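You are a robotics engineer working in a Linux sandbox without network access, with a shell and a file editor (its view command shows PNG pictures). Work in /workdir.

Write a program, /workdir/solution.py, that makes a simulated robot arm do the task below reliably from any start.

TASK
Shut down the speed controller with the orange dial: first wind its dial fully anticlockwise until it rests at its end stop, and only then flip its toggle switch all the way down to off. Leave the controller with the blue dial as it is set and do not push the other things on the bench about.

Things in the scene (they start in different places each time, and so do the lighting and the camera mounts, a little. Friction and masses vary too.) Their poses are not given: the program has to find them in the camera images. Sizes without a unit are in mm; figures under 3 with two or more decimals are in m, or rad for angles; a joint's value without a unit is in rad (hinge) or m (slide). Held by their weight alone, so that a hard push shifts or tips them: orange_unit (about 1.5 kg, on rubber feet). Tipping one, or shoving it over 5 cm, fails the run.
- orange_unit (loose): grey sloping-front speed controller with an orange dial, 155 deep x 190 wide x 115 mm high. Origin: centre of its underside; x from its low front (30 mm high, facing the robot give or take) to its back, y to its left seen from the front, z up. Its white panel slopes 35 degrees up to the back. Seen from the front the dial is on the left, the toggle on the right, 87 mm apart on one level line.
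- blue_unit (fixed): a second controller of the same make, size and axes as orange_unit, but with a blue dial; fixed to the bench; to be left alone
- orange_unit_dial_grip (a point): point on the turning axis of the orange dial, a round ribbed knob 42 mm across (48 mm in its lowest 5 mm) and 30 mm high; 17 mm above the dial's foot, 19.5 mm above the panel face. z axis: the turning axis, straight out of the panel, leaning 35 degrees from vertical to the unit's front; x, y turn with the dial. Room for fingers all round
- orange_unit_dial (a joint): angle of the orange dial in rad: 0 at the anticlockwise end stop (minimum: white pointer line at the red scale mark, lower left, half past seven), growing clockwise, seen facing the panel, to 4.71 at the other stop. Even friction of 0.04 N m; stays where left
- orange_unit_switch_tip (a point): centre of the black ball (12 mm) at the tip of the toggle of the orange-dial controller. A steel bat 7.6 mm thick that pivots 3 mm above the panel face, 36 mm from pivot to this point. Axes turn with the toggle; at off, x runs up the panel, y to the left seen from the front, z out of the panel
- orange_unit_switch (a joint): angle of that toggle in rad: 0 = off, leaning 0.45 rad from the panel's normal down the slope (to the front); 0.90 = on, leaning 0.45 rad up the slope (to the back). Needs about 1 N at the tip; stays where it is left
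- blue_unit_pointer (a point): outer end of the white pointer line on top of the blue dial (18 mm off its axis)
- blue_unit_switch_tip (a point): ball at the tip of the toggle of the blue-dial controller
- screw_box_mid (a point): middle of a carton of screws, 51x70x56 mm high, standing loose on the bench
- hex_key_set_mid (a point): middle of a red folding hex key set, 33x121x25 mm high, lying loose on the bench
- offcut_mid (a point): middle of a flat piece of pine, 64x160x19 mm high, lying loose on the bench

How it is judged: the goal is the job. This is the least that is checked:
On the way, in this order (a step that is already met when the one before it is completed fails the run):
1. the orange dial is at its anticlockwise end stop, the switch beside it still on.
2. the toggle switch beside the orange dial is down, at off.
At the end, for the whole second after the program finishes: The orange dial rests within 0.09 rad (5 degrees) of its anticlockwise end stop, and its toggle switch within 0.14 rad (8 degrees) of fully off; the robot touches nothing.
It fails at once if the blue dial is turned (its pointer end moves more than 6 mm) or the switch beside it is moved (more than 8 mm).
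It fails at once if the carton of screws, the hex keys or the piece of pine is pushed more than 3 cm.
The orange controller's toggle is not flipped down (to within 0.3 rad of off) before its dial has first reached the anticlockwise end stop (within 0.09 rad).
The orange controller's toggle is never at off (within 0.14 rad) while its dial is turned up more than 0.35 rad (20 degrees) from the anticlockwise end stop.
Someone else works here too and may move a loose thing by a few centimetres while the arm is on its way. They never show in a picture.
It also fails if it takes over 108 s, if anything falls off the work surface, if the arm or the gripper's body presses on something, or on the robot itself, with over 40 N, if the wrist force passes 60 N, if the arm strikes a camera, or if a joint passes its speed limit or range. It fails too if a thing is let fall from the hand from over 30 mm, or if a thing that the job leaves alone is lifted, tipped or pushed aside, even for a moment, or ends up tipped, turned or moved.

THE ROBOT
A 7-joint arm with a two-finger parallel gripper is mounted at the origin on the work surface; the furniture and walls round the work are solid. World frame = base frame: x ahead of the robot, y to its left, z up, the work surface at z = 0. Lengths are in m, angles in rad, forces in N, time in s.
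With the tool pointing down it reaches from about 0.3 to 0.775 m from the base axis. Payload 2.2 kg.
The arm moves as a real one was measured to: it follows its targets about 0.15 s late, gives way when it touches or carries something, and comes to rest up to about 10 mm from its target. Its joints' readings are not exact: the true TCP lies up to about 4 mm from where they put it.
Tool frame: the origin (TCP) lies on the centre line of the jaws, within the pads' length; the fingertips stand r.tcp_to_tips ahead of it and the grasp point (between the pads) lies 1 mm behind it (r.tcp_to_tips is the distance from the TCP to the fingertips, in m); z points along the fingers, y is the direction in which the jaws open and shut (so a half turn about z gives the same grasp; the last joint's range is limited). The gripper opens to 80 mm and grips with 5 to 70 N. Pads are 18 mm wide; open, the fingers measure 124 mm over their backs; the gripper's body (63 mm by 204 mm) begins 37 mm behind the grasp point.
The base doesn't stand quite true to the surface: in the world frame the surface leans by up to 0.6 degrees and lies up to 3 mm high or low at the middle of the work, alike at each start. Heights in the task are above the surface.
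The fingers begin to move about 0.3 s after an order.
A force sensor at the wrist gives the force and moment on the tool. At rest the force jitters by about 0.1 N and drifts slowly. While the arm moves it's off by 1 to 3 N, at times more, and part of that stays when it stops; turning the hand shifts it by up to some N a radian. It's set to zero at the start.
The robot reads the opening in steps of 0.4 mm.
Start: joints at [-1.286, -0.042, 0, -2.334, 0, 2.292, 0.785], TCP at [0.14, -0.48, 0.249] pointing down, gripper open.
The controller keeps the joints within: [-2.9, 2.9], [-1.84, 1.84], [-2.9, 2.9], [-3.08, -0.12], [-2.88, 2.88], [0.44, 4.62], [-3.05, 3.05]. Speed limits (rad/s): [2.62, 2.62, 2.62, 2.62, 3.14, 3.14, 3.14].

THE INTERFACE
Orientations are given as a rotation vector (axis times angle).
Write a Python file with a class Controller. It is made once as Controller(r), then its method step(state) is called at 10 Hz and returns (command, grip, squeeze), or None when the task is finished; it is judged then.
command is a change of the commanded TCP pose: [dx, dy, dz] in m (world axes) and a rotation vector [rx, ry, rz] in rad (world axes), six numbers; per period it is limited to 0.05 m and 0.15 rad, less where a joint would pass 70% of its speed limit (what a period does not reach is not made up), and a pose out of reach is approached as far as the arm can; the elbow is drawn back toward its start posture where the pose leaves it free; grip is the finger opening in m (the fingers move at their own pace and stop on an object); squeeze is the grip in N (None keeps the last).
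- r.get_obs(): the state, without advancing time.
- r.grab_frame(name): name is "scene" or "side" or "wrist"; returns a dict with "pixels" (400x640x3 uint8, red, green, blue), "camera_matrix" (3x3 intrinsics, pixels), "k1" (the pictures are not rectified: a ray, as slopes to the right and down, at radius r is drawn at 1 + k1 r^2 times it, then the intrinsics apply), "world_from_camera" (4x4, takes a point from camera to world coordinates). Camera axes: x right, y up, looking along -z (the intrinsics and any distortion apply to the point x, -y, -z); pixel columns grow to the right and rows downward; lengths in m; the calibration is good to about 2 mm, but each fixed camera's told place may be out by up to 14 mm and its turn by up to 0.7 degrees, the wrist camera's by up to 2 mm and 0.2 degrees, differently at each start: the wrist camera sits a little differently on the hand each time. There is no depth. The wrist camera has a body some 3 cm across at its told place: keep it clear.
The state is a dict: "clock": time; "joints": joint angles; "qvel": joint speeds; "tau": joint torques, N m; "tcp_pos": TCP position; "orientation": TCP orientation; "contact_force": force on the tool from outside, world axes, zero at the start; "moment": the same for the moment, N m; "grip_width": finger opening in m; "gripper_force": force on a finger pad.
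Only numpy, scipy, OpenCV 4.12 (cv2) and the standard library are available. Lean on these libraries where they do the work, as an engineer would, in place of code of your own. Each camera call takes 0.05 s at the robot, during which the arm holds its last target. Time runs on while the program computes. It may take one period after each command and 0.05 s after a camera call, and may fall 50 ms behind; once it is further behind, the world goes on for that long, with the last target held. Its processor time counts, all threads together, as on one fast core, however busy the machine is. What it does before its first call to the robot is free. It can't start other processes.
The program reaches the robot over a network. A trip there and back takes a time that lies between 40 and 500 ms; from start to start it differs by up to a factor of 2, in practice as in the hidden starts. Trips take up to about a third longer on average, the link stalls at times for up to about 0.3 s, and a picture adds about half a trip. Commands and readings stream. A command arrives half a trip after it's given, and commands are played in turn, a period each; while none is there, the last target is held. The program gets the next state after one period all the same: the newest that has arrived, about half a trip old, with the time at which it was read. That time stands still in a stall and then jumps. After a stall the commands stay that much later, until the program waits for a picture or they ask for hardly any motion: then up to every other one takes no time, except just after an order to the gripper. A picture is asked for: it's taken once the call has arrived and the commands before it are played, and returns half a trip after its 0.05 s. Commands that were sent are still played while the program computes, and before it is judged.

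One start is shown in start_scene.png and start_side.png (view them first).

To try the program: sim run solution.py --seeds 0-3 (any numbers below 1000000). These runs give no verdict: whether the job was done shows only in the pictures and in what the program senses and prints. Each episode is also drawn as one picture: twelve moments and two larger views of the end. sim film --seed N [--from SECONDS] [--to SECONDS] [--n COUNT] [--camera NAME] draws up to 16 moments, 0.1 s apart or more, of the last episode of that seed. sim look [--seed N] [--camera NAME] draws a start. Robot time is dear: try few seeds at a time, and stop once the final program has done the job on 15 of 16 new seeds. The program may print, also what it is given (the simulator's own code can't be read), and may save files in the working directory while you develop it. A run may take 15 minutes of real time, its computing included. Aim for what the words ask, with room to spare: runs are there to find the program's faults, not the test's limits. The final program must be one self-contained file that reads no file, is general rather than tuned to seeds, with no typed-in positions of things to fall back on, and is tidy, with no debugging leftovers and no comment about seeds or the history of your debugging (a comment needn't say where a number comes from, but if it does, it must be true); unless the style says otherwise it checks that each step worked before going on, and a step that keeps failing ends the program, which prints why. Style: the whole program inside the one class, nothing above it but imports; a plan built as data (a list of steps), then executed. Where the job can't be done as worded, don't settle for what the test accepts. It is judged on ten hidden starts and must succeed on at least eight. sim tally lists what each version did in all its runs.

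View /workdir/start_scene.png

View /workdir/start_side.png

```bash
cd /workdir; ls -la; sim --help; sim run --help; sim look --help; sim film --help; nproc; python3 -c "import cv2,scipy,numpy;print(cv2.__version__,scipy.__version__,numpy.__version__)"
```

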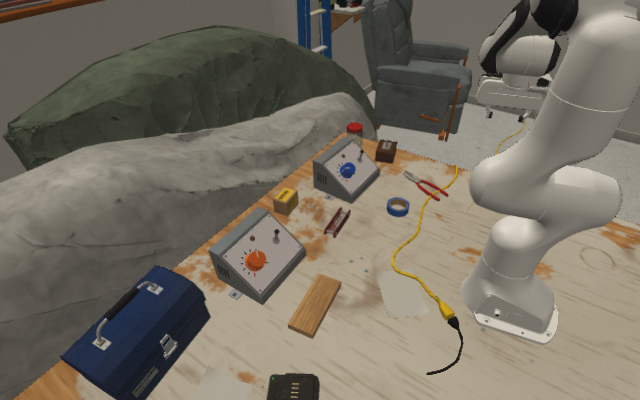

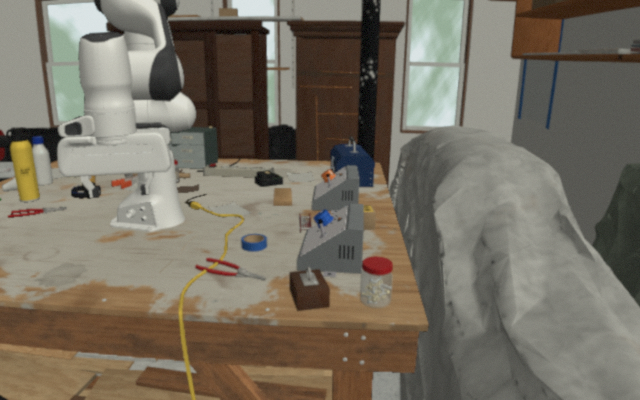

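```text
total 732
drwxr-xr-x  3 agent agent   4096 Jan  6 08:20 .
drwxr-xr-x 23 root  root    4096 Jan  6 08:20 ..
drwxr-xr-x  2 agent agent   4096 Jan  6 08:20 pics
-rw-r--r--  1 agent agent 353319 Jan  1  1970 start_scene.png
-rw-r--r--  1 agent agent 378367 Jan  1  1970 start_side.png
usage: sim [-h] {run,look,film,tally} ...

positional arguments:
  {run,look,film,tally}

options:
  -h, --help            show this help message and exit
usage: sim run [-h] [--seeds SEEDS] [--film] program

positional arguments:
  program

options:
  -h, --help     show this help message and exit
  --seeds SEEDS
  --film
usage: sim look [-h] [--seed SEED] [--camera CAMERA]

options:
  -h, --help       show this help message and exit
  --seed SEED
  --camera CAMERA
usage: sim film [-h] [--seed SEED] [--from START] [--to STOP] [--n N]
                [--camera CAMERA]

options:
  -h, --help       show this help message and exit
  --seed SEED
  --from START
  --to STOP
  --n N
  --camera CAMERA
4
4.12.0 1.16.1 2.3.5
```

```bash
cd /workdir; for s in 1 2 3 4 5 6; do sim look --seed $s --camera scene; done; sim look --seed 1 --camera wrist; sim look --seed 1; ls pics
```

```text
picture: /workdir/pics/look_1.png
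picture: /workdir/pics/look_2.png
picture: /workdir/pics/look_3.png
picture: /workdir/pics/look_4.png
picture: /workdir/pics/look_5.png
picture: /workdir/pics/look_6.png
picture: /workdir/pics/look_7.png
picture: /workdir/pics/look_8.png
look_1.png
look_2.png
look_3.png
look_4.png
look_5.png
look_6.png
look_7.png
look_8.png
```

```bash
cd /workdir; python3 -c "
import cv2,numpy as np
im=[cv2.imread(f'pics/look_{i}.png') for i in range(1,9)]
print([i.shape for i in im])
im=[cv2.resize(i,(640,400)) for i in im]
cv2.imwrite('m.png',np.vstack([np.hstack(im[i:i+2]) for i in range(0,8,2)]))"
```

View /workdir/m.png

```text
[(400, 640, 3), (400, 640, 3), (400, 640, 3), (400, 640, 3), (400, 640, 3), (400, 640, 3), (400, 640, 3), (400, 640, 3)]
```

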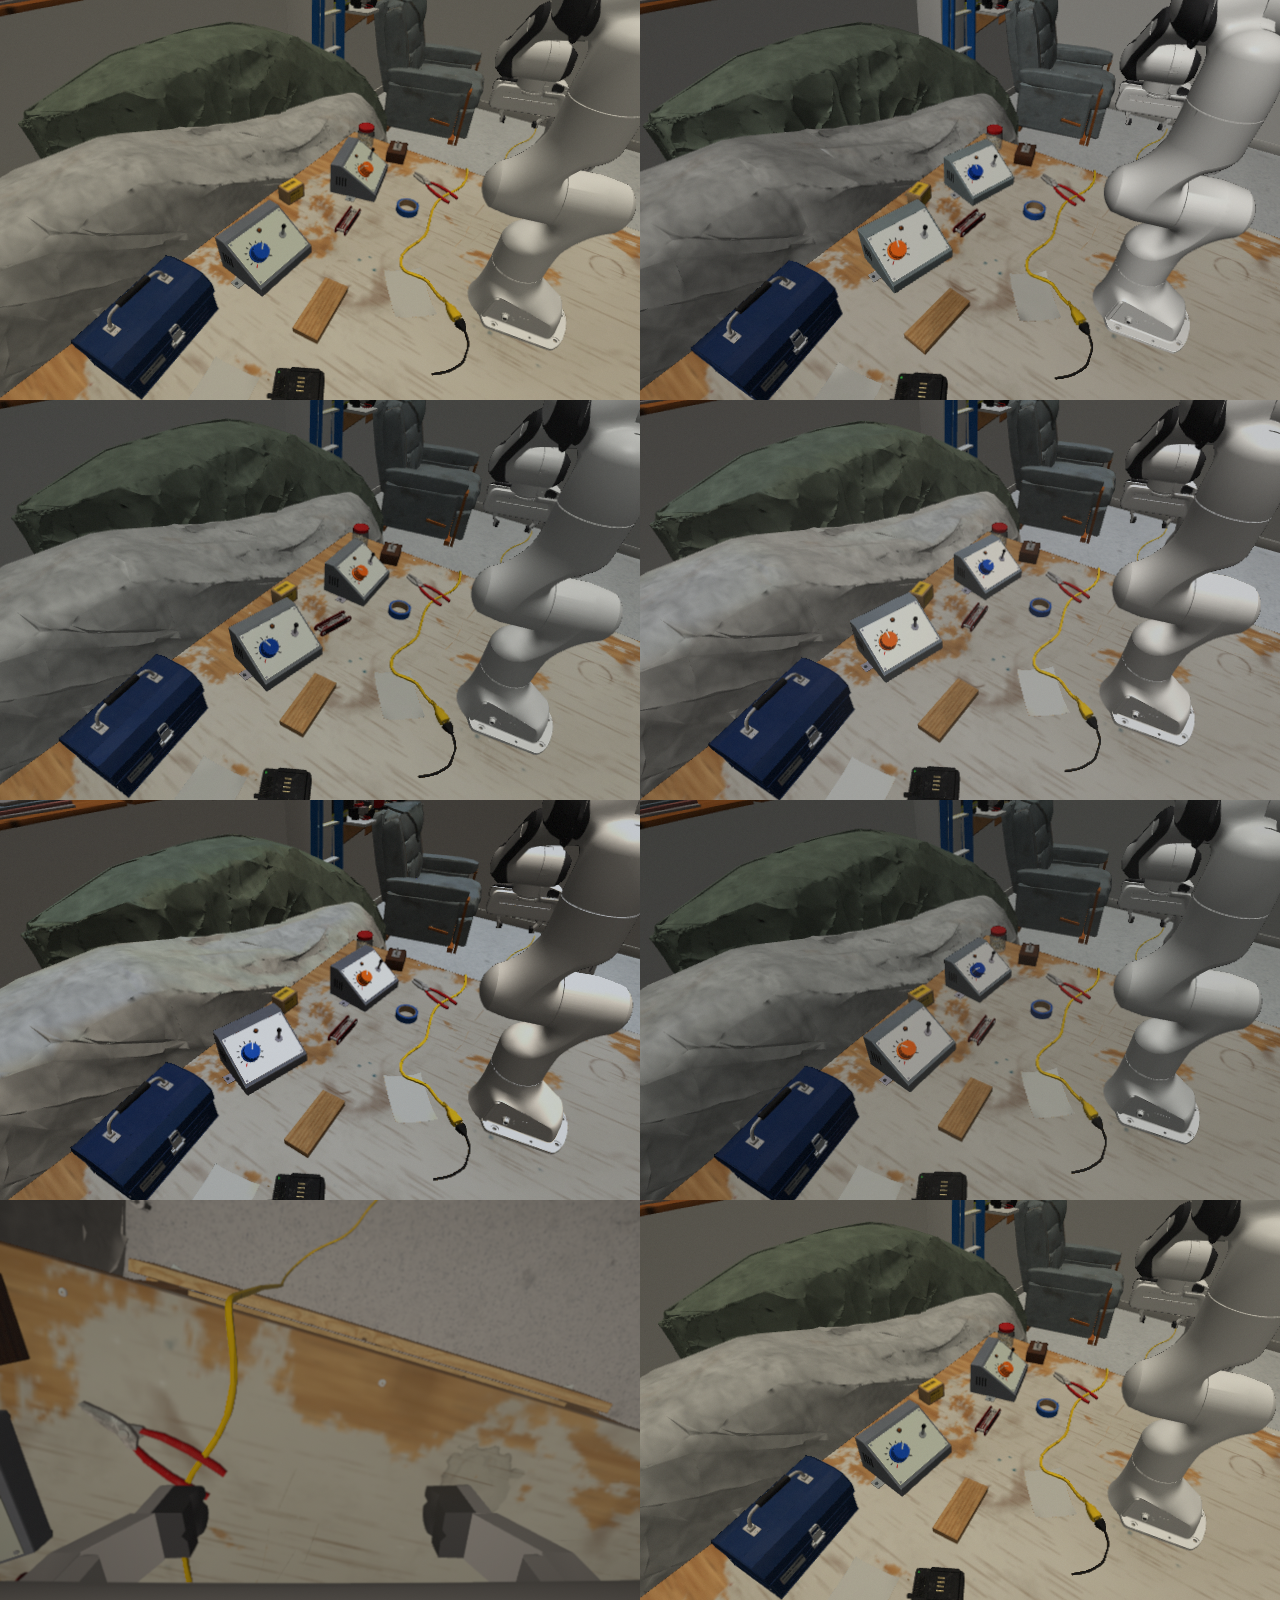

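```bash
cd /workdir; mkdir -p d; cat > p0.py <<'E'
import numpy as np, pickle, time
class Controller:
    def __init__(s,r):
        s.r=r; np.set_printoptions(precision=4,suppress=True)
        print(r.get_obs(), r.tcp_to_tips, [a for a in dir(r) if a[0]!='_'])
        out={}
        for n in ('scene','side','wrist'):
            f=r.grab_frame(n); out[n]=f
            print(n,{k:v for k,v in f.items() if k!='pixels'}, r.get_obs()['clock'])
        out['obs']=r.get_obs()
        pickle.dump(out,open('d/p0_%d.pkl'%int(time.time()*10),'wb'))
    def step(s,st): return None
E
sim run p0.py --seeds 1; ls d pics
```

```text
seed 1: ran (2.71 s)
  peaks (forces smoothed over 0.04 s; joint_speed as a share of its limit): {'wrist_N': 0.13, 'joint_speed': 0.0}
  printed:
    {'clock': 0.0, 'joints': array([-1.2861, -0.0426,  0.0001, -2.3374,  0.    ,  2.2923,  0.7854]), 'qvel': array([-0.0028,  0.0006,  0.0036,  0.0036,  0.0023,  0.0025,  0.0011]), 'tau': array([  0.149 , -27.1755,   0.1178,  21.2752,   0.4712,   2.4508,
             0.0407]), 'tcp_pos': array([ 0.1401, -0.4787,  0.2483]), 'orientation': array([-2.513 ,  1.8828,  0.0031]), 'contact_force': array([0., 0., 0.]), 'moment': array([ 0.0024, -0.0054,  0.0016]), 'gripper_force': 0.0, 'grip_width': 0.080514} 0.008 ['Unreachable', 'get_obs', 'grab_frame', 'tcp_to_tips']
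    scene {'camera_matrix': array([[350.8148,   0.    , 322.2035],
           [  0.    , 350.8148, 199.9096],
           [  0.    ,   0.    ,   1.    ]]), 'k1': -0.03846017640568937, 'world_from_camera': array([[-0.8062,  0.3794, -0.454 ,  0.0614],
           [-0.5917, -0.5163,  0.6192,  0.6607],
           [ 0.0005,  0.7678,  0.6407,  0.7298],
           [ 0.    ,  0.    ,  0.    ,  1.    ]])} 0.325
    side {'camera_matrix': array([[442.098 ,   0.    , 321.7603],
           [  0.    , 442.098 , 199.4891],
           [  0.    ,   0.    ,   1.    ]]), 'k1': -0.09706185882629763, 'world_from_camera': array([[ 0.9986, -0.0009,  0.0523,  0.5677],
           [ 0.0495,  0.3401, -0.9391, -1.2428],
           [-0.0169,  0.9404,  0.3397,  0.5083],
           [ 0.    ,  0.    ,  0.    ,  1.    ]])} 0.775
    wrist {'camera_matrix': array([[296.1675,   0.    , 324.2567],
           [  0.    , 296.1675, 202.0687],
           [  0.    ,   0.    ,   1.    ]]), 'k1': -0.01179506528587331, 'world_from_camera': array([[-0.9598,  0.2656,  0.0907,  0.1573],
           [-0.2806, -0.9093, -0.3074, -0.5453],
           [ 0.0008, -0.3205,  0.9473,  0.3326],
           [ 0.    ,  0.    ,  0.    ,  1.    ]])} 1.2167
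1 run
d:
p0_17992237288.pkl

pics:
look_1.png
look_2.png
look_3.png
look_4.png
look_5.png
look_6.png
look_7.png
look_8.png
```

```bash
cd /workdir; cat > a0.py <<'E'
import cv2,numpy as np,pickle,glob
from scipy.spatial.transform import Rotation as R
np.set_printoptions(precision=4,suppress=True)
o=pickle.load(open(glob.glob('d/p0*')[0],'rb'))
T=np.eye(4);T[:3,:3]=R.from_rotvec(o['obs']['orientation']).as_matrix();T[:3,3]=o['obs']['tcp_pos']
print(np.linalg.inv(T)@o['wrist']['world_from_camera'])
f=o['scene']
for fn in ['start_scene.png']+[f'pics/look_{i}.png' for i in range(1,7)]:
    im=cv2.imread(fn);h=cv2.cvtColor(im,cv2.COLOR_BGR2HSV)
    m=cv2.inRange(h,(4,170,70),(16,255,255))
    n,l,st,c=cv2.connectedComponentsWithStats(m)
    print(fn)
    for i in range(1,n):
        if st[i,4]<25: continue
        x=cv2.undistortPoints(c[i].reshape(1,1,2),f['camera_matrix'],np.array([f['k1'],0,0,0]))[0,0]
        d=f['world_from_camera'][:3,:3]@[x[0],-x[1],-1];p=f['world_from_camera'][:3,3]
        print('  ',st[i],(p+d*(0.09-p[2])/d[2]),np.median(h[l==i],0))
E
python3 a0.py
```

```text
[[-0.0004  0.948   0.3181  0.0685]
 [ 1.      0.0006 -0.0006  0.0022]
 [-0.0008  0.3181 -0.948  -0.0845]
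 [ 0.      0.      0.      1.    ]]
start_scene.png
   [  0   0  80  18 284] [ 4.36   -0.6481  0.09  ] [ 12. 191. 111.]
   [448  84  12  45  64] [ 0.4395 -0.8059  0.09  ] [ 12. 180.  74.]
   [420 115  19   7  41] [ 0.4721 -0.6212  0.09  ] [ 12. 181.  88.]
   [439 130   6  10  35] [ 0.3818 -0.5221  0.09  ] [ 12. 187. 131.]
   [245 251  21  20 290] [0.5099 0.3174 0.09  ] [ 10.  204.5 155. ]
pics/look_1.png
   [  0   0  52  10 162] [ 4.7383 -0.6522  0.09  ] [ 12.  194.5 111.5]
   [368  15   6   7  28] [ 1.5205 -1.9583  0.09  ] [ 14. 179.  73.]
   [430 118  19   8  36] [ 0.4293 -0.6181  0.09  ] [ 12. 195.  90.]
   [448 134   6  10  36] [ 0.3429 -0.5097  0.09  ] [ 12. 200. 117.]
   [358 162  15  15 144] [ 0.4948 -0.1621  0.09  ] [ 11. 228. 147.]
pics/look_2.png
   [  0   0  38   8 107] [ 4.8619 -0.631   0.09  ] [ 12. 194.  96.]
   [360  15   5   8  29] [ 1.5672 -1.9104  0.09  ] [ 14. 175.  93.]
   [446  89  17  56  98] [ 0.3994 -0.6988  0.09  ] [ 12. 196.  77.]
   [421 118  19   9  47] [ 0.455  -0.5919  0.09  ] [ 12. 192.  99.]
   [440 132   6  13  40] [ 0.3664 -0.4934  0.09  ] [ 12.  199.5 105. ]
   [247 241  20  19 262] [0.5309 0.2907 0.09  ] [ 11. 228. 191.]
pics/look_3.png
   [445 132   6  10  25] [ 0.3547 -0.512   0.09  ] [ 12. 196. 120.]
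   [352 165  16  16 144] [ 0.4998 -0.1352  0.09  ] [ 10. 227. 157.]
pics/look_4.png
   [  0   0  47   8 145] [ 4.7804 -0.638   0.09  ] [ 13. 190. 114.]
   [239 232  18  18 214] [0.5719 0.28   0.09  ] [ 10. 206. 192.]
pics/look_5.png
   [  0   0 124  24 541] [ 4.0016 -0.7702  0.09  ] [ 13. 190. 117.]
   [357 171  15  15 130] [ 0.4751 -0.1202  0.09  ] [ 11. 228. 180.]
pics/look_6.png
   [  0   0 104  22 414] [ 4.1542 -0.7104  0.09  ] [ 13. 195. 101.]
   [257 240  19  19 241] [0.5131 0.2756 0.09  ] [ 11. 214. 171.]
```

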